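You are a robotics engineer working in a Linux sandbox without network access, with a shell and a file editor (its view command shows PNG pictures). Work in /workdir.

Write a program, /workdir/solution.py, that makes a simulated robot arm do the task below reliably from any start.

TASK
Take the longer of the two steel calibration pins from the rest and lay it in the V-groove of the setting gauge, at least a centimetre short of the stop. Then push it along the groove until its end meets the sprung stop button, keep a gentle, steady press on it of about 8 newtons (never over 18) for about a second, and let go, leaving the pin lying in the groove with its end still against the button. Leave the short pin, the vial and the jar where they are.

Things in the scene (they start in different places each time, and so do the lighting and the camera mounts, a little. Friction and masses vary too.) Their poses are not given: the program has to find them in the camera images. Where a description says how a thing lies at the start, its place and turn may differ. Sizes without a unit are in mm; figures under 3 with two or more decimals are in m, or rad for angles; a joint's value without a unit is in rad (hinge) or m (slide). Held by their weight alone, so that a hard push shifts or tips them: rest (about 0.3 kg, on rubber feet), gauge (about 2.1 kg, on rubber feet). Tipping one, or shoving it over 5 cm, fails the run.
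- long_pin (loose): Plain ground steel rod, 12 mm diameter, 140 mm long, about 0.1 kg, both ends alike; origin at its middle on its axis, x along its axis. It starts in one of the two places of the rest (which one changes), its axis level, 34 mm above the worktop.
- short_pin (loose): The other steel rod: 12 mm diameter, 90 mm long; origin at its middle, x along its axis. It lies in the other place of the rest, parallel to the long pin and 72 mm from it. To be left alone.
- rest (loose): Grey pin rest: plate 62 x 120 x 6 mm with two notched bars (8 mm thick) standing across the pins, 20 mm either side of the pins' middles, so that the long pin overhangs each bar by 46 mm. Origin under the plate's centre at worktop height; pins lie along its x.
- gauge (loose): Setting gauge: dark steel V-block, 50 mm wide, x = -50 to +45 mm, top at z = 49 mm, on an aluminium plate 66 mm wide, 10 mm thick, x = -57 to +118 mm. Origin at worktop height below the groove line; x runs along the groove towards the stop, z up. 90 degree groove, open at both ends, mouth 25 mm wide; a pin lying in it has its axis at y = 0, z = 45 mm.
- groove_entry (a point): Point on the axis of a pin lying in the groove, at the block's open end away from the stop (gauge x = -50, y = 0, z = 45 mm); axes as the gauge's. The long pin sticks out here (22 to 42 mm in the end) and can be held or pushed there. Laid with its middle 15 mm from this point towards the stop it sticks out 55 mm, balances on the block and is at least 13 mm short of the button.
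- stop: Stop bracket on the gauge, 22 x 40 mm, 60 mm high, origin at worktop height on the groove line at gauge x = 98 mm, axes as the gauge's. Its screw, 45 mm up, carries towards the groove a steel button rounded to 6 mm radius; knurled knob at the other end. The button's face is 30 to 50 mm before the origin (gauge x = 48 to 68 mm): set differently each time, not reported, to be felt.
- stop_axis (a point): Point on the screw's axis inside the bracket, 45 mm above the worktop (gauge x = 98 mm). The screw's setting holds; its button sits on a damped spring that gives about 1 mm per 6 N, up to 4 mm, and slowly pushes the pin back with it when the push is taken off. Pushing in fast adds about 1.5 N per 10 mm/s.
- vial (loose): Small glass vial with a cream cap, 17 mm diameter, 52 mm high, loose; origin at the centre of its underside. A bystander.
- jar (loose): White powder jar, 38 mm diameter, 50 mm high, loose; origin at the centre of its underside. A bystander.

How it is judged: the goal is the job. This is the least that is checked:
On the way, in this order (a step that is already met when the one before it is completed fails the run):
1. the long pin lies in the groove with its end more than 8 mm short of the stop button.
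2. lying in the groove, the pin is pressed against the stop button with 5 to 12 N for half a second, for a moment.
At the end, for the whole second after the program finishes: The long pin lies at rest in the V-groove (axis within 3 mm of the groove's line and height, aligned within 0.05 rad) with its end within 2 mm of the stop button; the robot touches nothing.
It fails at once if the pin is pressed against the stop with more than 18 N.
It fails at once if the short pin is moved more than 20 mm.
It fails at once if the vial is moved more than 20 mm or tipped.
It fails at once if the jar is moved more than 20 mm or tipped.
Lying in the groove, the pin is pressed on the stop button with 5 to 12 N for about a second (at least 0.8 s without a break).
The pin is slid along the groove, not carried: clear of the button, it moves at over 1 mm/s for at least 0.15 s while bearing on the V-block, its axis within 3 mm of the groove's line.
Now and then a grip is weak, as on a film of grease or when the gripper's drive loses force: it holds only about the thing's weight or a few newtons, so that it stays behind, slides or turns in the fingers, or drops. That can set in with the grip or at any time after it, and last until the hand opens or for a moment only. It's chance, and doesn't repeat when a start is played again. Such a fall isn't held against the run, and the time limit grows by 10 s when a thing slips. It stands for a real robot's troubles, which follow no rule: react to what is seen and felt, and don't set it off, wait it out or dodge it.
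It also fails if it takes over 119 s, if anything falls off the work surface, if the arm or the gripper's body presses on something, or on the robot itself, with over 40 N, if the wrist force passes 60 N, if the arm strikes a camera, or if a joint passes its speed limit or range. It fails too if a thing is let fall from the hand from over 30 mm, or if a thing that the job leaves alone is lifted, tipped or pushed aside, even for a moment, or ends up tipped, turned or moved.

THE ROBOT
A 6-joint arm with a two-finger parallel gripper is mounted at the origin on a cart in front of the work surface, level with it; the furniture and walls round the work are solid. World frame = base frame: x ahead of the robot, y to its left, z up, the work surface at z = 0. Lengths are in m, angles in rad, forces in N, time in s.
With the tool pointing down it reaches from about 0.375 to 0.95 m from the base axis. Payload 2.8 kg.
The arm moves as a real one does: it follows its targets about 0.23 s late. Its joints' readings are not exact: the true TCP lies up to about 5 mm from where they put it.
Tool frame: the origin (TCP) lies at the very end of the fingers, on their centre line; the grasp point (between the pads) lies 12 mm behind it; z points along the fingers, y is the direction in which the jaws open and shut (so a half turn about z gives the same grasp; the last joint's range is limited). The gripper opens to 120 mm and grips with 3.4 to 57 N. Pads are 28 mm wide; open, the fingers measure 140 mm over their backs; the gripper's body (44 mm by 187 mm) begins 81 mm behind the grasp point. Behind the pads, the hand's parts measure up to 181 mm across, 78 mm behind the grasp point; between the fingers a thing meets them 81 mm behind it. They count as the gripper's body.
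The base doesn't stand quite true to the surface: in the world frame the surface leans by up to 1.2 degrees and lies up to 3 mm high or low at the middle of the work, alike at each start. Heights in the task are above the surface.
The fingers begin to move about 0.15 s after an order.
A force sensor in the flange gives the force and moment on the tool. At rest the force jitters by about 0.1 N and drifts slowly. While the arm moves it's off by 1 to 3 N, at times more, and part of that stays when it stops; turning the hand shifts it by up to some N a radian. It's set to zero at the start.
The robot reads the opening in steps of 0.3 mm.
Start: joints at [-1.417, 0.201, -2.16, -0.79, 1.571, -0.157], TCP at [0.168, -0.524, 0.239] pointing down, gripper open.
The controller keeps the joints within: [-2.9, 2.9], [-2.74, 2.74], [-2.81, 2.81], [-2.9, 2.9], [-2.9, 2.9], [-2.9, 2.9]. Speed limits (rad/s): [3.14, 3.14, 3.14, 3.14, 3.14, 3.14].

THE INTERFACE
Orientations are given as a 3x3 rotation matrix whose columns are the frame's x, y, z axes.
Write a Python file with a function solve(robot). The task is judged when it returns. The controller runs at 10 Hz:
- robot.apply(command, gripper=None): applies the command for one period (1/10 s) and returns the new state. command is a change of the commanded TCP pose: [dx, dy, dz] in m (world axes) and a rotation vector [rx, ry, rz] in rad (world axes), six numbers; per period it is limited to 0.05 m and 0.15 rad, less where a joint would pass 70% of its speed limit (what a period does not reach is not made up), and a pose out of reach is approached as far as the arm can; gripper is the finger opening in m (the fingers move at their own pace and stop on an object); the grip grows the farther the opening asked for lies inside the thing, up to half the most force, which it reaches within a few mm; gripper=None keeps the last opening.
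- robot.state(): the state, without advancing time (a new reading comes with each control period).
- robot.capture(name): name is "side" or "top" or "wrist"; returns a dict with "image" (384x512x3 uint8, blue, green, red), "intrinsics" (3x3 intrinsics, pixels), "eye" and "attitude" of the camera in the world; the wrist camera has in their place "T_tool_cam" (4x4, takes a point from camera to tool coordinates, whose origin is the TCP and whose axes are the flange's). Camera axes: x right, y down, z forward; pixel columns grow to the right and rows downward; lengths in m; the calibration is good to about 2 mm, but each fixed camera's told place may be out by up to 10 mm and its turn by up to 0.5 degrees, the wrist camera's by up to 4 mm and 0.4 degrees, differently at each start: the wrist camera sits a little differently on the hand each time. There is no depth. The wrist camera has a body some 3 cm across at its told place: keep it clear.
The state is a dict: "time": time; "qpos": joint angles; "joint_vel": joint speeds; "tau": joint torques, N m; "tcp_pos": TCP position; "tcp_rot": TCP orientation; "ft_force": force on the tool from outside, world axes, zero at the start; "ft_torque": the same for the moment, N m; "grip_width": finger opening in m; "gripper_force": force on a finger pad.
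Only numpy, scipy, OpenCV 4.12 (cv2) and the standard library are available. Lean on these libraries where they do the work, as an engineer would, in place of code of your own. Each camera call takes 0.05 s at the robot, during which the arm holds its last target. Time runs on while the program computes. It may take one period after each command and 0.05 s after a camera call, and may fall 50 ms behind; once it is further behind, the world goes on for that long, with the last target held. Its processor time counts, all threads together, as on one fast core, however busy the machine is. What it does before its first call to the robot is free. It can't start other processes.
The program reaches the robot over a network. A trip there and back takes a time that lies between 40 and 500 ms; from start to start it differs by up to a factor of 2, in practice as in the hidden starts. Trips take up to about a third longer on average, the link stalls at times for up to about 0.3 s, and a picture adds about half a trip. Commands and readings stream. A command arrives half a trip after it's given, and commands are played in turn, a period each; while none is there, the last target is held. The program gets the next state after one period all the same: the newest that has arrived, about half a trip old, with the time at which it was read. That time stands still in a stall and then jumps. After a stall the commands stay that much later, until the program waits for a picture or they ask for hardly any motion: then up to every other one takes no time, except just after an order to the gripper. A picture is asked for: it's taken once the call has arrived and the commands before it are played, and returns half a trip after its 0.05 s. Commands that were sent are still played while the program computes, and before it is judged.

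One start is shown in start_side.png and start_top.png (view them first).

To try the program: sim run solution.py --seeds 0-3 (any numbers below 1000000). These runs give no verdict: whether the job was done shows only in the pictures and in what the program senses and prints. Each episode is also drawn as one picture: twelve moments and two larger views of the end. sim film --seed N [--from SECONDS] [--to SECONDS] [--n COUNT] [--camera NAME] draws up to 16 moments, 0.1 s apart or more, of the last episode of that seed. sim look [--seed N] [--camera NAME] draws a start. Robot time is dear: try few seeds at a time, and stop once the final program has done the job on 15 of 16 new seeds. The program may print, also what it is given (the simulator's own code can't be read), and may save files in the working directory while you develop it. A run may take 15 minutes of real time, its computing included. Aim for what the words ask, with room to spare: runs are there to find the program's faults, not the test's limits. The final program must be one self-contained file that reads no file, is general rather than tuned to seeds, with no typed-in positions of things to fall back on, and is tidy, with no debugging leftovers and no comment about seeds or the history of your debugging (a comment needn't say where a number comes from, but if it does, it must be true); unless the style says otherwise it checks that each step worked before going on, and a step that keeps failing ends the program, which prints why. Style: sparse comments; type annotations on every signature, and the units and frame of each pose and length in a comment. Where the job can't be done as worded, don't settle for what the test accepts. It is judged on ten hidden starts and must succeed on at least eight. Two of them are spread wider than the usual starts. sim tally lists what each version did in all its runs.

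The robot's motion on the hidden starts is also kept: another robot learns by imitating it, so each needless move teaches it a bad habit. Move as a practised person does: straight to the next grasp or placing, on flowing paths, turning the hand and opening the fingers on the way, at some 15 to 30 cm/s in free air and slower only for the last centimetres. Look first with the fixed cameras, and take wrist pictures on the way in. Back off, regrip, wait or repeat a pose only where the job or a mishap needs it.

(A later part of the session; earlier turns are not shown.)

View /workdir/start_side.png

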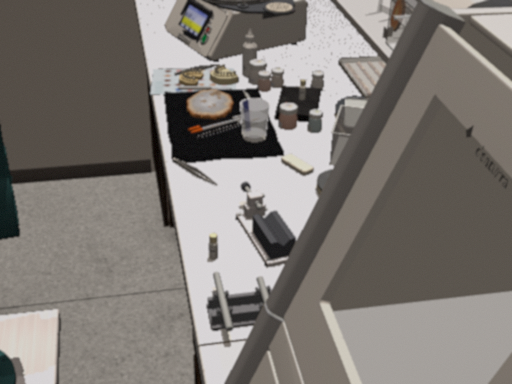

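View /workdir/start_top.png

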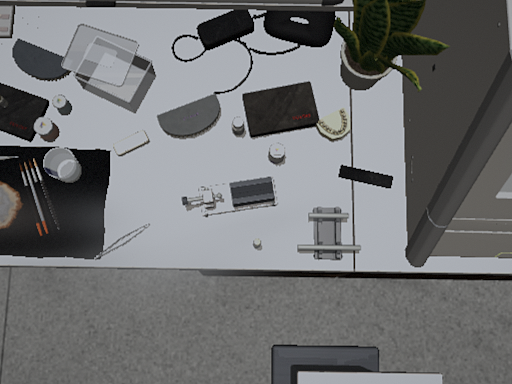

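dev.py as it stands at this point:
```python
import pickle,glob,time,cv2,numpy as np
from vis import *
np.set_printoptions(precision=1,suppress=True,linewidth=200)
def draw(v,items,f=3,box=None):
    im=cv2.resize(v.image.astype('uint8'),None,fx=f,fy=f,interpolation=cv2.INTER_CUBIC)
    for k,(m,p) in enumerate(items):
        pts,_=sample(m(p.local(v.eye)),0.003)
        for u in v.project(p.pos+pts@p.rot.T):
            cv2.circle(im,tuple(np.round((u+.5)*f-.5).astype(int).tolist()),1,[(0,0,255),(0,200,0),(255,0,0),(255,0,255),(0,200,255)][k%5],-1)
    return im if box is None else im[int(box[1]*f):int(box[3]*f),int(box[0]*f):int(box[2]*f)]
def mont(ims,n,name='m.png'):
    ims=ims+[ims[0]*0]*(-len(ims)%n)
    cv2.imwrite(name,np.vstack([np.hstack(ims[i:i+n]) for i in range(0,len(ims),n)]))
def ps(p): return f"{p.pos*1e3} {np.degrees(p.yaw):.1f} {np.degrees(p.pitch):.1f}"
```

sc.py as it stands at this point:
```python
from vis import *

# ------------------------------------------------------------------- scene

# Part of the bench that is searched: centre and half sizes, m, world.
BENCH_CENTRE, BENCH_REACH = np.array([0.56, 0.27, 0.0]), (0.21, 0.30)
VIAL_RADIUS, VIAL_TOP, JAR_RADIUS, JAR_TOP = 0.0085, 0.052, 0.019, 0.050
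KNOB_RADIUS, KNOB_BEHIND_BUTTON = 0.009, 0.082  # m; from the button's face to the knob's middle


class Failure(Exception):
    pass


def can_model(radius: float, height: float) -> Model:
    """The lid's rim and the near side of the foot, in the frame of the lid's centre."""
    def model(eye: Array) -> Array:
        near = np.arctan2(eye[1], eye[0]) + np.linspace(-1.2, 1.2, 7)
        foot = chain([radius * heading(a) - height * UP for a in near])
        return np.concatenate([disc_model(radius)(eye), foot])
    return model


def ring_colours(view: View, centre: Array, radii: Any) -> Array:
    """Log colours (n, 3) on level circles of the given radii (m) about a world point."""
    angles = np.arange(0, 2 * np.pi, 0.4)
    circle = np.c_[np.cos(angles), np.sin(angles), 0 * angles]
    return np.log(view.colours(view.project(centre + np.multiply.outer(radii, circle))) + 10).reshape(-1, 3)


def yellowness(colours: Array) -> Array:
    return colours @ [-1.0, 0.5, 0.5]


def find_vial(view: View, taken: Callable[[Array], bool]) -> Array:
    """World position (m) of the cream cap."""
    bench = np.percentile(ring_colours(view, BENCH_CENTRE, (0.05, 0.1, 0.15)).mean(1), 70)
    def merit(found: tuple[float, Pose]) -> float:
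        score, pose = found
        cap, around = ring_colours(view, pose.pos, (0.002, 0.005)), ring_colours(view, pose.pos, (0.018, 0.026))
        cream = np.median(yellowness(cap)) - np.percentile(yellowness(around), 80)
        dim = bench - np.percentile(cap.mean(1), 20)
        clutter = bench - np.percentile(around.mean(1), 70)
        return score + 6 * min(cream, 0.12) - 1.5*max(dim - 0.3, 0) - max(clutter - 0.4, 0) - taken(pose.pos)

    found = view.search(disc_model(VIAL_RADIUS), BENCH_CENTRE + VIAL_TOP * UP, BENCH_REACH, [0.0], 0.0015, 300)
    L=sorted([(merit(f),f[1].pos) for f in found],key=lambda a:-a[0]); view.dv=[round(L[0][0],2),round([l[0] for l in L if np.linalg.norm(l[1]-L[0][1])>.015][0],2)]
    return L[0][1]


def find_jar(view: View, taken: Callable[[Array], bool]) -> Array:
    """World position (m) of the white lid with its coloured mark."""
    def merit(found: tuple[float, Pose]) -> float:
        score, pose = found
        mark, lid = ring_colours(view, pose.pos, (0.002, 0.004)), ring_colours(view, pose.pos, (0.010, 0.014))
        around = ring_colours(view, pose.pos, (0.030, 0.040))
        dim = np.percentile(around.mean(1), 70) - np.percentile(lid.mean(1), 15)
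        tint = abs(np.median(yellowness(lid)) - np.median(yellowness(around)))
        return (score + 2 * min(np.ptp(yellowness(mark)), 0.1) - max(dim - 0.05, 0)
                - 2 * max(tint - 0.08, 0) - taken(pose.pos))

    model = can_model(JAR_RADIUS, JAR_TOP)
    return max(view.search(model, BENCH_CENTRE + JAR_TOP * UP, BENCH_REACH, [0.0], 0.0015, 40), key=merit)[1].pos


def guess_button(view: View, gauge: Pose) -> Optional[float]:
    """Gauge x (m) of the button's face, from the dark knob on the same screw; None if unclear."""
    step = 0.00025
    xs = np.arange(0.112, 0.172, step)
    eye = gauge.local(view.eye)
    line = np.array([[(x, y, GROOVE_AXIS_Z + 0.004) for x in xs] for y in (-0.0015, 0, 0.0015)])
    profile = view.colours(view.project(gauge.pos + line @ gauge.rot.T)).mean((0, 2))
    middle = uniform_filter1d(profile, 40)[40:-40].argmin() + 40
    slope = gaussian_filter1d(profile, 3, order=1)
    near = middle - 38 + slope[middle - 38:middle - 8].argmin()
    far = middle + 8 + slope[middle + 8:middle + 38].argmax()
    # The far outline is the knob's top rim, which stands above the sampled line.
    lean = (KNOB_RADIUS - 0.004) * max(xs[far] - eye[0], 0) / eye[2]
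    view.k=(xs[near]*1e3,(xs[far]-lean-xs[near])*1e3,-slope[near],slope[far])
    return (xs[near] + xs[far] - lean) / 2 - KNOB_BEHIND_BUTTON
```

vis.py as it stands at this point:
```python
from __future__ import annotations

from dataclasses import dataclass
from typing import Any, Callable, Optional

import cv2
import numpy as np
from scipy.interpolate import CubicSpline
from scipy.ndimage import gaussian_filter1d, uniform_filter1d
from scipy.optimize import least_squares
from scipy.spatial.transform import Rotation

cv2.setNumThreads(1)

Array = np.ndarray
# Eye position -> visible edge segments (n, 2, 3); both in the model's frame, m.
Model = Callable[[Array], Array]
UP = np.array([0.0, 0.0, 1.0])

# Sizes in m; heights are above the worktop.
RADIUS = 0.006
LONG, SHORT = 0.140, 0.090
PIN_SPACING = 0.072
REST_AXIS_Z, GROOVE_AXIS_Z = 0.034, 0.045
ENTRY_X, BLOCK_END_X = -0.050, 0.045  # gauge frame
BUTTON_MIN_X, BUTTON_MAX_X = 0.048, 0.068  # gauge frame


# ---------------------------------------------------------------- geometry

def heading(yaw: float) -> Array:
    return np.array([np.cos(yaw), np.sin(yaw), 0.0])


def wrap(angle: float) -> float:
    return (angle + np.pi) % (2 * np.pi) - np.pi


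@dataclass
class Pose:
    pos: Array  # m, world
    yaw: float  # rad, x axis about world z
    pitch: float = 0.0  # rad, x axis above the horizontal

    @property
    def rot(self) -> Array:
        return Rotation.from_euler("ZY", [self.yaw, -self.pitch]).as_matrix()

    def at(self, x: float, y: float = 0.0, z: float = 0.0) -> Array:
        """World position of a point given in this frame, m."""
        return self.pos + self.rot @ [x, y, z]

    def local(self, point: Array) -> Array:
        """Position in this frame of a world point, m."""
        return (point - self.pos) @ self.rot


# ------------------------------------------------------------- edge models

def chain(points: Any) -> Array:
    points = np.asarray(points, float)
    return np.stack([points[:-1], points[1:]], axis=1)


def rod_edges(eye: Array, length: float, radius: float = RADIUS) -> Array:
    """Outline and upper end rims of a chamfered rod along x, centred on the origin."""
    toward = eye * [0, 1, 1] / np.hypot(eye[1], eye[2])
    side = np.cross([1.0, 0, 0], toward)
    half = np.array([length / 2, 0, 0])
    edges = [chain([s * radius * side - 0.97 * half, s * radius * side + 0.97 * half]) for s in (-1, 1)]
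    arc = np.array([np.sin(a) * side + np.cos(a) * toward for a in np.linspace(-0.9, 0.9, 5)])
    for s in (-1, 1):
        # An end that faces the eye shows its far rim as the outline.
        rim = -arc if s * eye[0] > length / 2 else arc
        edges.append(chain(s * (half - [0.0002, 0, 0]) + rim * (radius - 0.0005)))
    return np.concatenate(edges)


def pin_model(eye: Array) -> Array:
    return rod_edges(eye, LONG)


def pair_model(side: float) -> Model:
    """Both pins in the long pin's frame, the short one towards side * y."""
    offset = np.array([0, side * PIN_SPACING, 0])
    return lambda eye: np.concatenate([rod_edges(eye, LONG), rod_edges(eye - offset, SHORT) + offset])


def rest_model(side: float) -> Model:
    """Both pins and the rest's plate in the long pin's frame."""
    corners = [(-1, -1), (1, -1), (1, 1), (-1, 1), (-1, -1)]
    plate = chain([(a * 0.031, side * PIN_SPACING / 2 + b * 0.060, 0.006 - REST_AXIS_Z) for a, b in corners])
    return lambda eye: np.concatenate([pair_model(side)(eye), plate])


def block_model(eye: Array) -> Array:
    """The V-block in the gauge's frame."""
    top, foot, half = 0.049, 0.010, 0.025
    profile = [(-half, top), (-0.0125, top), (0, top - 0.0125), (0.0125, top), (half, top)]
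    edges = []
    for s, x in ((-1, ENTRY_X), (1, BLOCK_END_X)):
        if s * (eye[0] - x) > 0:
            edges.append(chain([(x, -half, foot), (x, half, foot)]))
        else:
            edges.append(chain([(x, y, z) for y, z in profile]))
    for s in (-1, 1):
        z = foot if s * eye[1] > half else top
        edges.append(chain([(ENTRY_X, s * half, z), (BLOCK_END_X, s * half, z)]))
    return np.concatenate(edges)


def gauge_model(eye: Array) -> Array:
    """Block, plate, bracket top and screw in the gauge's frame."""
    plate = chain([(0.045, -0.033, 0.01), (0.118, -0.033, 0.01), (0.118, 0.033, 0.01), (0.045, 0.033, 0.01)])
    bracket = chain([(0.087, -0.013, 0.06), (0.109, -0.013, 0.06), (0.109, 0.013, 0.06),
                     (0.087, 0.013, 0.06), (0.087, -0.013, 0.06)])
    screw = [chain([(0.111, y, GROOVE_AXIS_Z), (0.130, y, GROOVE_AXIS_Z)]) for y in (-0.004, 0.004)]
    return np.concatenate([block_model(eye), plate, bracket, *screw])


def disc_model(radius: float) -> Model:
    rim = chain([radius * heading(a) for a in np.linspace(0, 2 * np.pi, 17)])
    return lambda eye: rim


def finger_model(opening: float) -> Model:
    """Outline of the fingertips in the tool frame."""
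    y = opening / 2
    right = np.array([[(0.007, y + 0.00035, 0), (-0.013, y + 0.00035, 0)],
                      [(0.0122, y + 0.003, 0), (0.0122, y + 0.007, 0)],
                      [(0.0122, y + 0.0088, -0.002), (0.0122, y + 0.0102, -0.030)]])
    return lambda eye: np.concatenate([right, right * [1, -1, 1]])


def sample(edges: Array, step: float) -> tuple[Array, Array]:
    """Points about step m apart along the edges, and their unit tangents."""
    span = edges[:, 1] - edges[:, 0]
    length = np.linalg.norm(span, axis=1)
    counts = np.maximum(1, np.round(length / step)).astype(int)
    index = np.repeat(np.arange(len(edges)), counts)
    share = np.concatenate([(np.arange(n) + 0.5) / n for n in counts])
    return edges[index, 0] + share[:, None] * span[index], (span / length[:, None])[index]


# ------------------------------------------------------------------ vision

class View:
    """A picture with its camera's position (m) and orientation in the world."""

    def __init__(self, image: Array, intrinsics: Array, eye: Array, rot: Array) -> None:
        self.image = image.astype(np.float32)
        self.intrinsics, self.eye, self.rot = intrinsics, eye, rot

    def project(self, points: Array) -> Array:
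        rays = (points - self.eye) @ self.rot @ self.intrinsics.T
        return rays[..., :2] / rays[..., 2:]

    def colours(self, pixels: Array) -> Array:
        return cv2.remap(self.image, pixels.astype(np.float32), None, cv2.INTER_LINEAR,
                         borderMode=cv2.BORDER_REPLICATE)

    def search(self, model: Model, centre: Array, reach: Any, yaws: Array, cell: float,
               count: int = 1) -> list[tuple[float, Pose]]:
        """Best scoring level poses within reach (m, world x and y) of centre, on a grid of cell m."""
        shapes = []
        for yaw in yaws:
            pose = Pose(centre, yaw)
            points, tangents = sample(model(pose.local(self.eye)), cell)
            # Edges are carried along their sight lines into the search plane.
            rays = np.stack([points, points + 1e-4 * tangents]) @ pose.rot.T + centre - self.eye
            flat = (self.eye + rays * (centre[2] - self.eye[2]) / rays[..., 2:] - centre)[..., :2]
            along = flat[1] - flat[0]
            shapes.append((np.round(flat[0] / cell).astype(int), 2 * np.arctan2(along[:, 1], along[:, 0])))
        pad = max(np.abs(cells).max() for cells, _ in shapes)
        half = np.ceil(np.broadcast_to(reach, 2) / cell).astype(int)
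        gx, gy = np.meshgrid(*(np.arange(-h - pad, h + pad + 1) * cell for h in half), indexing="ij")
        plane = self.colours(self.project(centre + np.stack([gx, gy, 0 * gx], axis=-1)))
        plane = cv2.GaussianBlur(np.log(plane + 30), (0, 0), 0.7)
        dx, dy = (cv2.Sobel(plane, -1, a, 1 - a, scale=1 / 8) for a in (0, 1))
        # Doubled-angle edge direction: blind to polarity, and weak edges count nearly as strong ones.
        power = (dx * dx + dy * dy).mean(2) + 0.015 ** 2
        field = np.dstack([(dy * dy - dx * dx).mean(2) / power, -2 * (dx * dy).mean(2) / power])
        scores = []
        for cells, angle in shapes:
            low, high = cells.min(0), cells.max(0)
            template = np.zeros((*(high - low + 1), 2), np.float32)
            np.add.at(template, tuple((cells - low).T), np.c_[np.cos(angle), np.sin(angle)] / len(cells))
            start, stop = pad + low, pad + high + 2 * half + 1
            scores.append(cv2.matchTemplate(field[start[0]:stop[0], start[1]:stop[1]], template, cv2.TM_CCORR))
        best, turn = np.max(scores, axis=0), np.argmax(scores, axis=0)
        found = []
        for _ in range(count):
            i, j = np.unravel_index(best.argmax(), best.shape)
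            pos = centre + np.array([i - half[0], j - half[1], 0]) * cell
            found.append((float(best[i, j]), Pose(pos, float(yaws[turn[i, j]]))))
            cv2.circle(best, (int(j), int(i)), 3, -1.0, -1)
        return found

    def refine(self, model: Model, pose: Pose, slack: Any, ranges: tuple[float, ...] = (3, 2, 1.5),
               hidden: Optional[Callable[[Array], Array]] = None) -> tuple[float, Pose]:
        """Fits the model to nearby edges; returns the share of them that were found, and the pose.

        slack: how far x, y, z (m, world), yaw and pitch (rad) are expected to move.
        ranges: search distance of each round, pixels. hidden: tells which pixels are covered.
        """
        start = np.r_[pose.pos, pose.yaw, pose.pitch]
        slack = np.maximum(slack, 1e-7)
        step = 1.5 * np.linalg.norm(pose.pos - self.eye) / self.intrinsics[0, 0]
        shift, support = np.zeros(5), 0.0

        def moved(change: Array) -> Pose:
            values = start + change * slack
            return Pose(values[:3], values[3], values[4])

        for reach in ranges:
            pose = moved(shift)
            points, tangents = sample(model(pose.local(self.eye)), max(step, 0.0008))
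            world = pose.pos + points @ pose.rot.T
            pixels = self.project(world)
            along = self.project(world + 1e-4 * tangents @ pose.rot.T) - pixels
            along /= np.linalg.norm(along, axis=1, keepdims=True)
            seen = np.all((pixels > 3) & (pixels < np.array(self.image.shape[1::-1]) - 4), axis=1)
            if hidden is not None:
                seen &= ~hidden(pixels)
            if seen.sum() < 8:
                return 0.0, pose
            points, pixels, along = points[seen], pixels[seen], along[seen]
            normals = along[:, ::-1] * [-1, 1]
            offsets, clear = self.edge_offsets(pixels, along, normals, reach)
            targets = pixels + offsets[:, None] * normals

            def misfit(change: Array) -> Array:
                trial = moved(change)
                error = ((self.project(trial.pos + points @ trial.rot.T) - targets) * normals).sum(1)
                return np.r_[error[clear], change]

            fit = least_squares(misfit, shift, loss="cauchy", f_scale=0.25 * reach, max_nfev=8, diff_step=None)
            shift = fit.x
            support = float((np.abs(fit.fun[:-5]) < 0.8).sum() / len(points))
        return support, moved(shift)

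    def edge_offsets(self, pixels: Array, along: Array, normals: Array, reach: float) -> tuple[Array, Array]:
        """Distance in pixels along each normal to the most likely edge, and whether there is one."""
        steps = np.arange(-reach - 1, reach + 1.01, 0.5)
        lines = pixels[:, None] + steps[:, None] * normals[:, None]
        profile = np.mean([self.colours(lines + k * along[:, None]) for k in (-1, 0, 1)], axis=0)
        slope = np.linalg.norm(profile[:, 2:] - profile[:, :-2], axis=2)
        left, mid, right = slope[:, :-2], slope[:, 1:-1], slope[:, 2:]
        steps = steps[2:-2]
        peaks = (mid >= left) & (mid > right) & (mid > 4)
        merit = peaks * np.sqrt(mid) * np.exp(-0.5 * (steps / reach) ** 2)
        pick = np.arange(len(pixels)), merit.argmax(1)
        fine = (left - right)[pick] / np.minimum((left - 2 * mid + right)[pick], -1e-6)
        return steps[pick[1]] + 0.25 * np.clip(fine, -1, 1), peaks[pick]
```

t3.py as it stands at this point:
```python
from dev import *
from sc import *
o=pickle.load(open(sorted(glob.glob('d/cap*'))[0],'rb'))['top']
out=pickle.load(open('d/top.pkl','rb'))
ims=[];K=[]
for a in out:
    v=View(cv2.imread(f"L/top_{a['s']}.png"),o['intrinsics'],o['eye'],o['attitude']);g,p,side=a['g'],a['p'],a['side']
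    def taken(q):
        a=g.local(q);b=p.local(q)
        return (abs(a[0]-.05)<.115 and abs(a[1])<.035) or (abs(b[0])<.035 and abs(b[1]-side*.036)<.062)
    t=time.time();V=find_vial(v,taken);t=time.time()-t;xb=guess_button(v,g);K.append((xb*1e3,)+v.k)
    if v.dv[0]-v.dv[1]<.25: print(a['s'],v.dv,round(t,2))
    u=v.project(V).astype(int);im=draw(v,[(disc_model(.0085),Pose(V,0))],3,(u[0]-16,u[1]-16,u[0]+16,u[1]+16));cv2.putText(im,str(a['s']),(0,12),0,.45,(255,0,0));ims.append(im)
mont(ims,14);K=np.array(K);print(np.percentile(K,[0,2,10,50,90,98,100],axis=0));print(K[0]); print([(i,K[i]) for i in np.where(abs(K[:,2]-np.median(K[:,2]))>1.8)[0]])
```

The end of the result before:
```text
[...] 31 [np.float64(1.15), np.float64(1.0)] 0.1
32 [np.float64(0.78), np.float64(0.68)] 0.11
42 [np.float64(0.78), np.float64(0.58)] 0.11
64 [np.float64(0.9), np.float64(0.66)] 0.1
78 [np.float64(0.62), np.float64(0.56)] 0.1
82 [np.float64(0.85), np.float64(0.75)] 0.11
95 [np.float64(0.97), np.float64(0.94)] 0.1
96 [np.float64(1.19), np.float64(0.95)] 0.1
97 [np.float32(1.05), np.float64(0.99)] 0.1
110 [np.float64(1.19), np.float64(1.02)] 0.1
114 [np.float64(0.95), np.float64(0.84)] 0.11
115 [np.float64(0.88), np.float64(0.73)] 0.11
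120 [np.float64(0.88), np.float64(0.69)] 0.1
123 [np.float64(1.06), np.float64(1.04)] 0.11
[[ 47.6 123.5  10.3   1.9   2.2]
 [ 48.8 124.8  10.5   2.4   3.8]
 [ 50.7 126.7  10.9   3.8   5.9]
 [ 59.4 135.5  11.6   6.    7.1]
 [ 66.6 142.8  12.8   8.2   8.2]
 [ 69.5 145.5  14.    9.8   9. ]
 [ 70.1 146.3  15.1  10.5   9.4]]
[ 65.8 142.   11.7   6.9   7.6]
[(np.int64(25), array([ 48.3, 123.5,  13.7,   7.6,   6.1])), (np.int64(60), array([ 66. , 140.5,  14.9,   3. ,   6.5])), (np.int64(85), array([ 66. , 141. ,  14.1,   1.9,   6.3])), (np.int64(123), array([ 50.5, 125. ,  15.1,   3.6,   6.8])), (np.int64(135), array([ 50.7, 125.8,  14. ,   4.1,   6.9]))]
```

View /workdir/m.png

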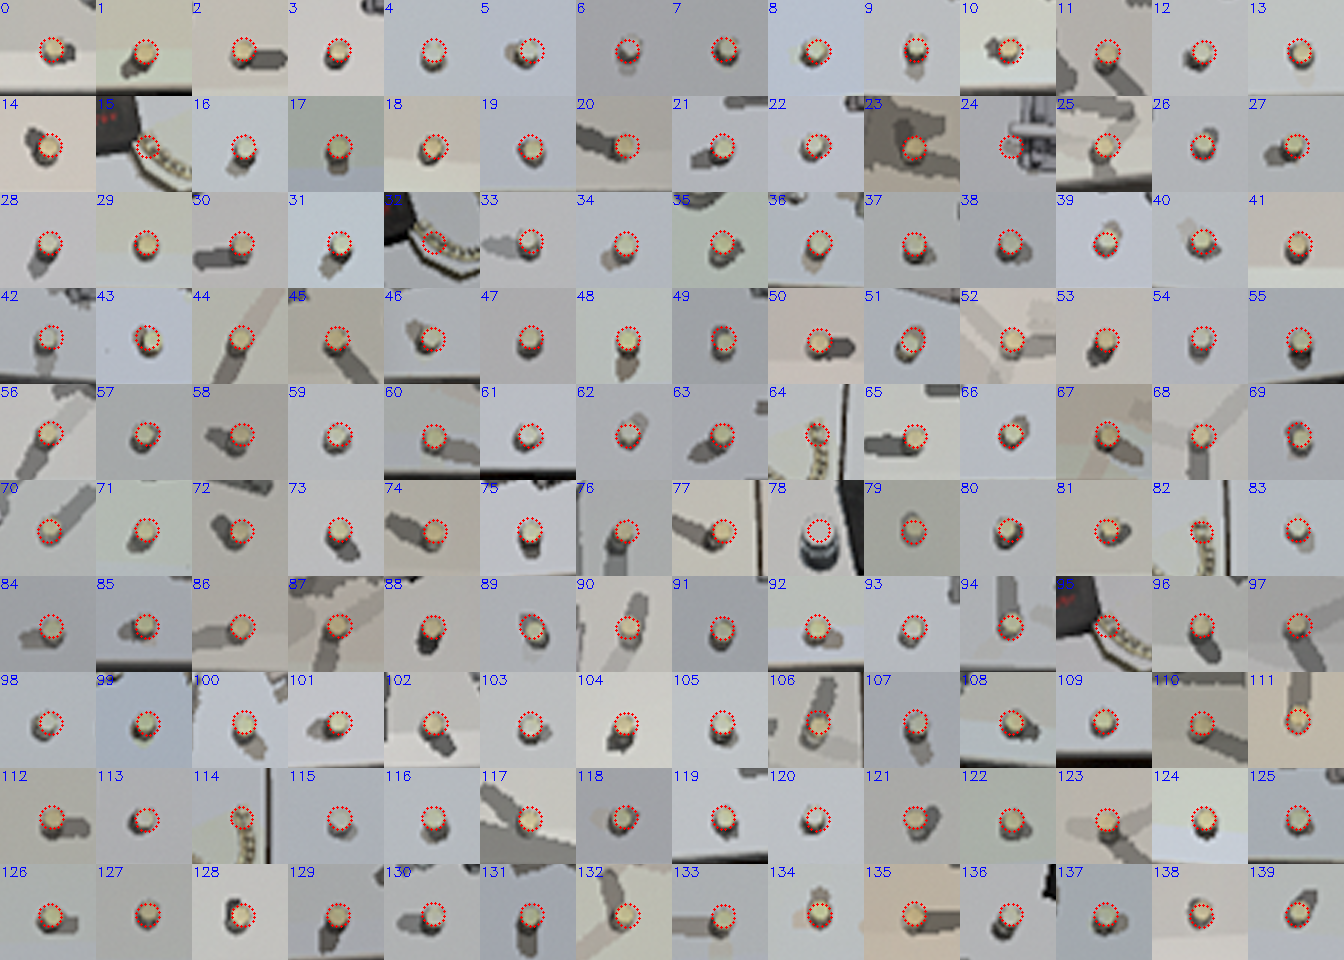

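```bash
cd /workdir; python - <<'E'
s=open('sc.py').read()
a=s.index('def find_vial');b=s.index('def find_jar')
s=s[:a]+'''def find_vials(view: View, taken: Callable[[Array], bool]) -> list[Array]:
    """World positions (m) of the few spots that look most like the vial's cream cap."""
    bench = np.percentile(ring_colours(view, BENCH_CENTRE, (0.05, 0.1, 0.15)).mean(1), 70)

    def merit(score: float, pos: Array) -> float:
        cap, around = ring_colours(view, pos, (0.002, 0.005)), ring_colours(view, pos, (0.018, 0.026))
        cream = np.median(yellowness(cap)) - np.percentile(yellowness(around), 80)
        dim = bench - np.percentile(cap.mean(1), 20)
        clutter = bench - np.percentile(around.mean(1), 70)
        return score + 6 * min(cream, 0.12) - 1.5 * max(dim - 0.3, 0) - max(clutter - 0.4, 0)

    found = view.search(disc_model(VIAL_RADIUS), BENCH_CENTRE + VIAL_TOP * UP, BENCH_REACH, [0.0], 0.0015, 300)
    ranked = sorted(((merit(score, p.pos), p.pos) for score, p in found if not taken(p.pos)), key=lambda f: -f[0])
    spots: list[Array] = []
    for value, pos in ranked:
        if value > ranked[0][0] - 0.3 and all(np.linalg.norm(pos - spot) > 0.02 for spot in spots):
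            spots.append(pos)
    return spots[:3]


'''+s[b:]
a=s.index('    view.k=')
s=s[:a]+'''    face = (xs[near] + xs[far] - lean) / 2 - KNOB_BEHIND_BUTTON
    clear = 0.009 < xs[far] - lean - xs[near] < 0.0155 and min(-slope[near], slope[far]) > 1.5
    if not clear or not BUTTON_MIN_X - 0.003 < face < BUTTON_MAX_X + 0.003:
        return None
    return float(np.clip(face, BUTTON_MIN_X, BUTTON_MAX_X))


@dataclass
class Scene:
    gauge: Pose
    pin: Pose  # the long pin; its x points the same way as the gauge's, roughly
    side: float  # the short pin lies towards side * y of the long one
    rest: Pose  # origin as in the task
    cans: list[tuple[Array, float]]  # world position of the lid and radius of each bystander, m
    button: Optional[float]  # gauge x of the button's face as judged by eye, m

    def shift(self, offset: Array) -> None:
        """Moves everything by offset (m, world)."""
        for pose in (self.gauge, self.pin, self.rest):
            pose.pos = pose.pos + offset
        self.cans = [(pos + offset, radius) for pos, radius in self.cans]

    def room(self, frame: Pose, xs: tuple[float, float], half_width: float) -> tuple[float, float]:
        """Level distance (m) from a rectangle in frame to the nearest can, and to the rest's pin or bars."""
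        def distance(point: Array) -> float:
            x, y, _ = Pose(frame.pos, frame.yaw).local(point)
            return float(np.hypot(max(xs[0] - x, x - xs[1], 0), max(abs(y) - half_width, 0)))

        low = [self.rest.at(x, self.side * PIN_SPACING / 2) for x in np.linspace(-0.045, 0.045, 19)]
        low += [self.rest.at(x, y) for x in (-0.02, 0.02) for y in np.linspace(-0.055, 0.055, 23)]
        return min(distance(pos) - radius for pos, radius in self.cans), min(map(distance, low)) - RADIUS


def read_scene(view: View) -> Scene:
    """Finds everything in the top camera's picture."""
    slack = [0.005, 0.005, 0, 0.05, 0]
    turns = np.pi / 2 + np.arange(-1.4, 1.41, 0.07)
    score, gauge = view.search(gauge_model, BENCH_CENTRE, BENCH_REACH, turns, 0.003)[0]
    if score < 0.4:
        raise Failure("the gauge is not to be seen")
    gauge = view.refine(gauge_model, gauge, slack, (2, 1.5))[1]

    centre = BENCH_CENTRE + REST_AXIS_Z * UP
    options = [(*view.search(rest_model(side), centre, BENCH_REACH, turns, 0.003)[0], side) for side in (-1, 1)]
    score, pin, side = max(options, key=lambda option: option[0])
    if score < 0.35:
        raise Failure("the rest with its two pins is not to be seen")
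    pin = view.refine(rest_model(side), pin, slack, (2, 1.5))[1]
    rest = Pose(pin.at(0, side * PIN_SPACING / 2, -REST_AXIS_Z), pin.yaw)

    def taken(point: Array) -> bool:
        on_gauge = np.all(np.abs(gauge.local(point)[:2] - [0.05, 0]) < [0.115, 0.035])
        return bool(on_gauge or np.all(np.abs(rest.local(point)[:2]) < [0.062, 0.062]))

    cans = [(find_jar(view, taken), JAR_RADIUS)] + [(pos, VIAL_RADIUS) for pos in find_vials(view, taken)]
    return Scene(gauge, pin, side, rest, cans, guess_button(view, gauge))
'''
s=s.replace('0.009, 0.082 ','0.009, 0.0827 ')
open('sc.py','w').write(s)
E
cat > job.py <<'E'
from sc import *

# --------------------------------------------------------------------- arm

PERIOD = 0.1  # s
START_POS, START_YAW = np.array([0.168, -0.524, 0.239]), -1.26  # commanded TCP at the start: m, rad, world
FINGER_HALF_WIDTH, FINGER_THICKNESS = 0.014, 0.0095  # m, along tool x and y


def tool_rot(pose: Pose) -> Array:
    """The tool points down from the pose's frame and shares its x axis."""
    return pose.rot * [1, -1, -1]


class Arm:
    def __init__(self, robot: Any) -> None:
        self.robot = robot
        self.state = robot.state()
        self.target = Pose(START_POS, START_YAW)  # commanded TCP
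        self.camera_error: Optional[Array] = None  # m, tool frame

    @property
    def tcp(self) -> Pose:
        """The measured TCP."""
        x = self.state["tcp_rot"][:, 0]
        yaw = self.target.yaw + wrap(np.arctan2(x[1], x[0]) - self.target.yaw)
        return Pose(self.state["tcp_pos"], yaw, np.arcsin(x[2]))

    def step(self, pose: Pose, opening: Optional[float] = None) -> None:
        turn = Rotation.from_matrix(pose.rot @ self.target.rot.T).as_rotvec()
        self.state = self.robot.apply(np.r_[pose.pos - self.target.pos, turn], opening)
        self.target = pose

    def hold(self, periods: int, opening: Optional[float] = None) -> None:
        for _ in range(periods):
            self.step(self.target, opening)

    def move(self, goal: Pose, via: Any = (), speed: float = 0.25, opening: Optional[float] = None,
             braking: float = 0.4) -> None:
        """Flows to goal along the Bezier curve with inner control points via (m, world)."""
        start = self.target
        curve = BPoly(np.array([start.pos, *via, goal.pos])[:, None], [0, 1])
        u = np.linspace(0, 1, 400)
        points = curve(u)
        # The hand turns in the middle of the way; a radian of turn counts as 0.22 m of path.
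        turned = np.outer(u * u * (3 - 2 * u), [goal.yaw - start.yaw, goal.pitch - start.pitch])
        lengths = np.maximum(np.linalg.norm(np.diff(points, axis=0), axis=1),
                             0.22 * np.linalg.norm(np.diff(turned, axis=0), axis=1)) + 1e-9
        middles = np.cumsum(lengths) - lengths / 2
        speeds = np.minimum(speed, np.sqrt(2 * np.minimum(0.6 * middles, braking * (lengths.sum() - middles))))
        times = np.r_[0, np.cumsum(lengths / speeds)]
        for t in np.linspace(0, times[-1], int(times[-1] / PERIOD) + 2)[1:]:
            *pos, yaw, pitch = (np.interp(t, times, column) for column in np.c_[points, turned].T)
            self.step(Pose(np.array(pos), start.yaw + yaw, start.pitch + pitch), opening)

    def look(self, settle: int = 3) -> View:
        """A wrist picture. The first one also locates the camera from the fingertips it shows."""
        self.hold(settle)
        shot = self.robot.capture("wrist")
        self.state = self.robot.state()
        image, intrinsics, mount = shot["image"], shot["intrinsics"], shot["T_tool_cam"]
        opening = self.state["grip_width"]
        in_tool = View(image, intrinsics, mount[:3, 3], mount[:3, :3])
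        if self.camera_error is None:
            support, tips = in_tool.refine(finger_model(opening), Pose(np.zeros(3), 0.0),
                                           [0.003, 0.003, 0.003, 0, 0], (10, 6, 3, 1.5))
            dbg('fingers',support,tips.pos*1e3)
            self.camera_error = tips.pos if support > 0.4 else np.zeros(3)
        in_tool.eye = in_tool.eye - self.camera_error
        rot = self.state["tcp_rot"]
        view = View(image, intrinsics, self.state["tcp_pos"] + rot @ in_tool.eye, rot @ in_tool.rot)
        for side in (-1, 1):
            corners = [(x, side * (opening / 2 + y), z) for x in (-0.014, 0.0135) for y in (0, 0.0105)
                       for z in (0.0005, -0.09)]
            hull = cv2.convexHull(np.round(in_tool.project(np.array(corners))).astype(np.int32))
            cv2.fillConvexPoly(view.covered, hull, 1)
        return view


# --------------------------------------------------------------------- job

GRIP_FROM_TAIL = 0.023  # m, from the pin's near end to the middle of the pads
PRESS = 8.0  # N
BUTTON_STIFFNESS = 6000.0  # N/m


@dataclass
class Plan:
    stick_out: float  # m of the laid pin beyond the block
    grip_depth: float  # m from the pin's axis down to the fingertips
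    push_depth: float  # the same while pushing
    overlap: Optional[float]  # m of pin between the pads while pushing; None to push from behind


def make_plan(scene: Scene) -> Plan:
    """Chooses a way to lay and push that keeps the fingers off what stands behind the groove."""
    button = scene.button or BUTTON_MIN_X
    final = LONG - (button - ENTRY_X)
    least = GRIP_FROM_TAIL + FINGER_HALF_WIDTH + 0.003
    stick_out = max(final + 0.0135, least)
    half_width = 0.009 + FINGER_THICKNESS
    tall, low = scene.room(scene.gauge, (ENTRY_X - stick_out - 0.031, ENTRY_X), half_width)
    overlap = None
    if tall < 0.004:
        stick_out = max(final + 0.012, least)
        overlap = min((final if scene.button else final - 0.02) - 0.005, stick_out - 0.006)
    _, low_at_lay = scene.room(scene.gauge, (ENTRY_X - stick_out, ENTRY_X), half_width)
    grip_depth = 0.010 if low_at_lay > 0.005 else 0.0035
    push_depth = grip_depth if low > 0.005 else 0.0035 if overlap else 0.0025
    return Plan(stick_out, grip_depth, push_depth, overlap)


def slide_fit(view: View, pin: Pose, reach: float) -> Pose:
    """Shifts the pin along its axis, by up to reach m, to where its ends are seen."""
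    def ends(eye: Array) -> Array:
        return pin_model(eye)[2:]

    options = [Pose(pin.at(x), pin.yaw, pin.pitch) for x in np.arange(-reach, reach + 1e-6, 0.0005)]
    return max(options, key=lambda pose: view.contrast(ends, pose))


class Job:
    def __init__(self, robot: Any) -> None:
        shot = robot.capture("top")
        self.scene = read_scene(View(shot["image"], shot["intrinsics"], shot["eye"], shot["attitude"]))
        self.arm = Arm(robot)
        self.plan = make_plan(self.scene)
        dbg('scene',self.scene.gauge,self.scene.pin,self.scene.side,self.scene.button,self.plan)

    def run(self) -> None:
        pin = self.reach_rest()
        held = self.pick(pin)
        self.lay(held)
        self.press()
        self.leave()

    def reach_rest(self) -> Pose:
        arm, scene = self.arm, self.scene
        hover = Pose(scene.pin.at(GRIP_FROM_TAIL - LONG / 2 + 0.012, 0, 0.055), scene.pin.yaw)
        # The curve swings in front of the tall machine to the right of the work.
        via = [(0.30, -0.33, 0.30), (0.37, -0.12, 0.33), (0.37, 0.05, 0.32), (hover.pos + [0, 0, 0.12])]
        arm.move(hover, via, speed=0.28, opening=0.07)
        view = arm.look()
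        model = rest_model(scene.side)
        score, pin = view.search(model, scene.pin.pos, 0.03, scene.pin.yaw + np.arange(-0.08, 0.081, 0.016), 0.001)[0]
        _, pin = view.refine(pair_model(scene.side), pin, [0.003, 0.003, 0.004, 0.03, 0])
        dbg('pair',score,_,pin)
        pin = slide_fit(view, pin, 0.010)
        support, pin = view.refine(pin_model, pin, [0.002, 0.002, 0.002, 0.01, 0.003], (2, 1.5))
        dbg('pin',support,pin,view=view,items=[(pin_model,pin)])
        scene.shift(pin.pos - scene.pin.pos)
        return pin

    def pick(self, pin: Pose) -> Pose:
        arm = self.arm
        grasp = Pose(pin.at(GRIP_FROM_TAIL - LONG / 2, 0, -self.plan.grip_depth), pin.yaw)
        arm.move(grasp, [grasp.at(0, 0, 0.04)], opening=0.027, braking=0.15)
        arm.hold(2)
        self.close()
        tcp = arm.tcp
        held = Pose(tcp.local(pin.pos) * [1, 0, 1], 0.0, pin.pitch - tcp.pitch)
        dbg('grasp',tcp.local(pin.pos)*1e3)
        arm.move(Pose(grasp.pos + 0.048 * UP, grasp.yaw))
        view = arm.look(0)
        dbg('lifted',self.check_held(view, held))
        return held

    def close(self) -> None:
        for _ in range(15):
            self.arm.hold(1, 0.0)
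            if self.arm.state["gripper_force"] > 1 or self.arm.state["grip_width"] < 0.008:
                return

    def in_world(self, held: Pose) -> Pose:
        tcp = self.arm.tcp
        return Pose(tcp.at(*held.pos), tcp.yaw + held.yaw, tcp.pitch + held.pitch)

    def check_held(self, view: View, held: Pose) -> Any:
        pin = self.in_world(held)
        support, seen = view.refine(pin_model, pin, [0.001, 0.001, 0.001, 0.01, 0.01], (2, 1.5))
        dbg('held',support,pin.local(seen.pos)*1e3,np.degrees([seen.yaw-pin.yaw,seen.pitch-pin.pitch]),view=view,items=[(pin_model,pin),(pin_model,seen)])
        return support

    def lay(self, held: Pose) -> None:
        arm, scene = self.arm, self.scene

        def seat(height: float) -> Pose:
            middle = scene.gauge.at(ENTRY_X - self.plan.stick_out + LONG / 2, 0, GROOVE_AXIS_Z + height)
            hand = Pose(middle, scene.gauge.yaw - held.yaw, scene.gauge.pitch - held.pitch)
            return Pose(hand.at(*-held.pos), hand.yaw, hand.pitch)

        hover = seat(0.028)
        arm.move(hover, [arm.target.pos + 0.015 * UP, hover.pos + 0.03 * UP])
        view = arm.look()
        self.check_held(view, held)
        prior = scene.gauge
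        score, gauge = view.search(block_model, prior.pos, 0.015, prior.yaw + np.arange(-0.06, 0.061, 0.012), 0.001)[0]
        support, scene.gauge = view.refine(block_model, gauge, [0.003, 0.003, 0.003, 0.02, 0.0])
        dbg('gauge',score,support,scene.gauge,prior.local(scene.gauge.pos)*1e3,view=view,items=[(block_model,scene.gauge)])
        arm.move(seat(0.0007), [seat(0.015).pos], braking=0.06)
        arm.hold(3)
        arm.hold(3, 0.018)

    def press(self) -> None:
        arm, scene, plan = self.arm, self.scene, self.plan
        gauge = scene.gauge

        def fingers_at(x: float) -> Pose:
            """The pose that puts the fingers' leading side at gauge x (m)."""
            return Pose(gauge.at(x - FINGER_HALF_WIDTH, 0, GROOVE_AXIS_Z - plan.push_depth), gauge.yaw, gauge.pitch)

        x = ENTRY_X - plan.stick_out + (plan.overlap or -0.003)
        arm.move(fingers_at(x))
        arm.hold(2)
        arm.hold(1, 0.0)
        view = arm.look(2)
        pin = Pose(gauge.at(ENTRY_X - plan.stick_out + LONG / 2, 0, GROOVE_AXIS_Z), gauge.yaw)
        support, seen = view.refine(pin_model, slide_fit(view, pin, 0.008), [0.001, 0.001, 0.001, 0.01, 0.0], (2, 1.5))
        s2, g2 = view.refine(block_model, gauge, [0.003, 0.003, 0.003, 0.02, 0.0])
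        dbg('laid',support,pin.local(seen.pos)*1e3,s2,gauge.local(g2.pos)*1e3,view=view,items=[(pin_model,seen),(block_model,g2)])
        lead = (plan.overlap or 0.0) - LONG
        slow_from = (scene.button or BUTTON_MIN_X) + lead - 0.003
        limit = BUTTON_MAX_X + lead + 0.005
        if plan.overlap:
            limit = min(limit, ENTRY_X - 0.001)

        def reading() -> tuple[float, float]:
            return gauge.local(arm.state["tcp_pos"])[0] + FINGER_HALF_WIDTH, -arm.state["ft_force"] @ gauge.rot[:, 0]

        free = [reading()[1]]
        while True:
            x += PERIOD * np.clip(2.0 * (slow_from - x), 0.002, 0.02)
            if x > limit:
                raise Failure("no button")
            arm.step(fingers_at(x))
            where, force = reading()
            zero = np.median(free[-12:-2] or free)
            if force - zero > 2.0 and where > slow_from - 0.003:
                break
            free.append(force)
        dbg('touch',(where-lead)*1e3,force-zero,(x-lead)*1e3,zero)
        since = None
        aim = None
        for _ in range(60):
            where, force = reading()
            force -= zero
            goal = where + (PRESS - force) / BUTTON_STIFFNESS
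            aim = goal if aim is None else aim + 0.4 * (goal - aim)
            x += np.clip(aim - x, -0.001, 0.0003)
            arm.step(fingers_at(x))
            dbg('p',arm.state['time'],round((where-lead)*1e3,2),round(force,1),round((x-lead)*1e3,2))
            if not 6 < force < 10.5:
                since = None
            elif since is None:
                since = arm.state["time"]
            elif arm.state["time"] - since > 0.7:
                break
        for _ in range(5):
            x -= 0.0005
            arm.step(fingers_at(x), 0.018 if plan.overlap else None)

    def leave(self) -> None:
        arm, gauge = self.arm, self.scene.gauge
        start = arm.target
        arm.move(Pose(start.at(0.05, 0, 0.08), start.yaw), [start.at(-0.002, 0, 0.04), start.at(0, 0, 0.06)])
        view = arm.look()
        s2, g2 = view.refine(block_model, gauge, [0.003, 0.003, 0.003, 0.02, 0.0])
        pin = Pose(g2.at(0.058 - LONG / 2, 0, GROOVE_AXIS_Z), g2.yaw)
        support, seen = view.refine(pin_model, slide_fit(view, pin, 0.014), [0.001, 0.001, 0.001, 0.01, 0.0], (2, 1.5))
        dbg('final',support,g2.local(seen.at(LONG/2))*1e3,s2,view=view,items=[(pin_model,seen),(block_model,g2)])


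def solve(robot: Any) -> None:
    try:
        Job(robot).run()
    except Failure as failure:
        print(f"Stopped: {failure}.")
E
python - <<'E'
s=open('vis.py').read()
s=s.replace('import CubicSpline','import BPoly')
s=s.replace('''        self.intrinsics, self.eye, self.rot = intrinsics, eye, rot
''','''        self.intrinsics, self.eye, self.rot = intrinsics, eye, rot
        self.covered = np.ones(image.shape[:2], np.uint8)  # the border, and what the fingers hide
        self.covered[3:-3, 3:-3] = 0
''')
a=s.index('    def refine');b=s.index('    def edge_offsets')
s=s[:a]+'''    def outline(self, model: Model, pose: Pose) -> tuple[Array, Array, Array]:
        """The model's uncovered edge points (m, model frame), their pixels, and the edges' image normals."""
        step = 1.5 * np.linalg.norm(pose.pos - self.eye) / self.intrinsics[0, 0]
        points, tangents = sample(model(pose.local(self.eye)), step)
        rot = pose.rot
        pixels = self.project(pose.pos + points @ rot.T)
        along = self.project(pose.pos + (points + 1e-4 * tangents) @ rot.T) - pixels
        normals = along[:, ::-1] * [-1, 1] / np.linalg.norm(along, axis=1, keepdims=True)
        columns, rows = np.clip(np.round(pixels), 0, np.array(self.covered.shape[::-1]) - 1).astype(int).T
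        seen = self.covered[rows, columns] == 0
        return points[seen], pixels[seen], normals[seen]

    def contrast(self, model: Model, pose: Pose) -> float:
        """How much of the model's outline lies on edges that run its way."""
        _, pixels, normals = self.outline(model, pose)
        if not len(pixels):
            return 0.0
        across, along = (np.linalg.norm(self.colours((pixels + d)[None]) - self.colours((pixels - d)[None]), axis=2)
                         for d in (normals, normals[:, ::-1] * [-1, 1]))
        return float(((across - along) / (across + along + 25)).sum())

    def refine(self, model: Model, pose: Pose, slack: Any,
               ranges: tuple[float, ...] = (3, 2, 1.5)) -> tuple[float, Pose]:
        """Fits the model to nearby edges; returns the share of them that were found, and the pose.

        slack: how far x, y, z (m, world), yaw and pitch (rad) are expected to move.
        ranges: search distance of each round, pixels.
        """
        start = np.r_[pose.pos, pose.yaw, pose.pitch]
        shift, support = np.zeros(5), 0.0

        def moved(change: Array) -> Pose:
            values = start + change * slack
            return Pose(values[:3], values[3], values[4])

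        for reach in ranges:
            points, pixels, normals = self.outline(model, moved(shift))
            if len(points) < 8:
                return 0.0, pose
            offsets, clear = self.edge_offsets(pixels, normals, reach)
            targets = pixels + offsets[:, None] * normals

            def misfit(change: Array) -> Array:
                trial = moved(change)
                error = ((self.project(trial.pos + points @ trial.rot.T) - targets) * normals).sum(1)
                return np.r_[error[clear], change]

            fit = least_squares(misfit, shift, loss="cauchy", f_scale=0.25 * reach, max_nfev=8)
            shift = fit.x
            support = float((np.abs(fit.fun[:-5]) < 0.8).sum() / len(points))
        return support, moved(shift)

'''+s[b:]
s=s.replace('pixels: Array, along: Array, normals: Array, reach','pixels: Array, normals: Array, reach').replace('''        profile = np.mean([self.colours(lines + k * along[:, None])''','''        along = normals[:, None, ::-1] * [-1, 1]
        profile = np.mean([self.colours(lines + k * along)''')
open('vis.py','w').write(s)
E
cat > build.py <<'E'
import re,sys
src=open('vis.py').read()+'\n'+open('sc.py').read().replace('from vis import *\n','')+'\n'+open('job.py').read().replace('from sc import *\n','')
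clean=''.join(l for l in src.splitlines(True) if not l.strip().startswith('dbg('))
open('solution.py','w').write(clean)
open('dbg.py','w').write(src+open('hook.py').read()+(open(sys.argv[1]).read() if len(sys.argv)>1 else ''))
E
cat > hook.py <<'E'

import pickle,time as _t
np.set_printoptions(precision=1,suppress=True,linewidth=200)
LOG=[];PICS=[];RAW=[]
def _f(x):
    if isinstance(x,Pose): return f"<{x.pos*1e3} {np.degrees(x.yaw):.1f} {np.degrees(x.pitch):.1f}>"
    if isinstance(x,(float,np.floating)): return f"{x:.4g}"
    if isinstance(x,Plan): return str({k:(round(float(v)*1e3,1) if v else v) for k,v in x.__dict__.items()})
    return str(x)
def dbg(*a,view=None,items=()):
    if a[0]!='p' : print(f"[{LOG[-1][2]['time'] if LOG else 0:.1f}/{len(LOG)}]",*map(_f,a))
    RAW.append(' '.join(map(_f,a)))
    if view is not None:
        PICS.append((a[0],view.image.astype('uint8'),[view.outline(m,p)[1] for m,p in items],(view.intrinsics,view.eye,view.rot,view.covered),[(p.pos,p.yaw,p.pitch) for m,p in items]))
class Rec:
    def __init__(s,r): s.r=r;s.shots=[]
    def state(s): return s.r.state()
    def capture(s,n):
        c=s.r.capture(n);s.shots.append((n,c,s.r.state(),len(LOG)));return c
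    def apply(s,c,g=None):
        st=s.r.apply(c,g);LOG.append((np.array(c),g,st));return st
_solve=solve
def solve(robot):
    LOG.clear();PICS.clear();RAW.clear()
    r=Rec(robot)
    try: _solve(r)
    finally:
        n=f'd/run_{_t.time_ns()%10**13//10**6}.pkl';print(n);pickle.dump((LOG,PICS,RAW,r.shots),open(n,'wb'))
E
cat > show.py <<'E'
import pickle,sys,cv2,numpy as np
from dev import mont
ims=[]
for f in sys.argv[1:]:
    LOG,PICS,RAW,shots=pickle.load(open(f'd/run_{f}.pkl','rb'))
    for n,im,pts,*_ in PICS:
        k=1.3;im=cv2.resize((255*(im/255)**.7).astype('uint8'),None,fx=k,fy=k,interpolation=cv2.INTER_CUBIC)
        for i,P in enumerate(pts):
            for u in P[::4]: cv2.circle(im,tuple(np.round((u+.5)*k-.5).astype(int).tolist()),1,[(0,0,255),(0,255,0),(255,0,0)][i%3],-1)
        im=im[:,170:560].copy();cv2.putText(im,f+' '+n,(3,490),0,.6,(0,255,255),2);ims.append(im)
mont(ims,min(6,len(ims)))
E
cat > log.py <<'E'
import pickle,sys,numpy as np
np.set_printoptions(precision=1,suppress=True,linewidth=200,formatter={'float':lambda x:f'{x:6.1f}'})
LOG,PICS,RAW,shots=pickle.load(open(f'd/run_{sys.argv[1]}.pkl','rb'))
p=np.array([.168,-.524,.239]);a,b=int(sys.argv[2]),int(sys.argv[3])
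for i,(c,g,s) in enumerate(LOG):
    p=p+c[:3]
    if a<=i<b: print(i,f"{s['time']:.2f}",p*1e3,(s['tcp_pos']-p)*1e3,s['ft_force'],s['ft_torque']*100,g,round(s['grip_width']*1e3,1),round(s['gripper_force'],1))
print('\n'.join(r for r in RAW if r.startswith('p ')))
E
python - <<'E'
import numpy as np
from scipy.interpolate import BPoly
for h in ([.41,.05,.09],[.66,.02,.09],[.5,.2,.09],[.65,.2,.09]):
    h=np.array(h);P=BPoly(np.array([(.168,-.524,.239),(0.30, -0.33, 0.30), (0.37, -0.12, 0.33), (0.37, 0.05, 0.32),h+[0,0,.12],h])[:,None],[0,1])(np.linspace(0,1,200))
    r=np.hypot(P[:,0],P[:,1]);d=np.hypot(np.maximum(.372+.41*(P[:,2]+.09)-P[:,0],0),np.maximum(P[:,1]+.086,0));d2=np.hypot(np.maximum(.372+.41*(P[:,2])-P[:,0],0),np.maximum(P[:,1]+.086,0))
    print(r.min(),d.min(),d2.min(),P[d.argmin()])
E
```

```text
0.3685952383414697 0.14063299755036157 0.12428531008413722 [0.41 0.05 0.09]
0.3914206414293962 0.07488989765093744 0.056303717823593544 [ 0.482647   -0.01930993  0.26297427]
0.3736692024166498 0.15273974129525977 0.11903490463074287 [ 0.3880968  -0.02163209  0.28710015]
0.38551360010703223 0.12091743434603335 0.09099850338862847 [ 0.42895375 -0.01365445  0.28522206]
```

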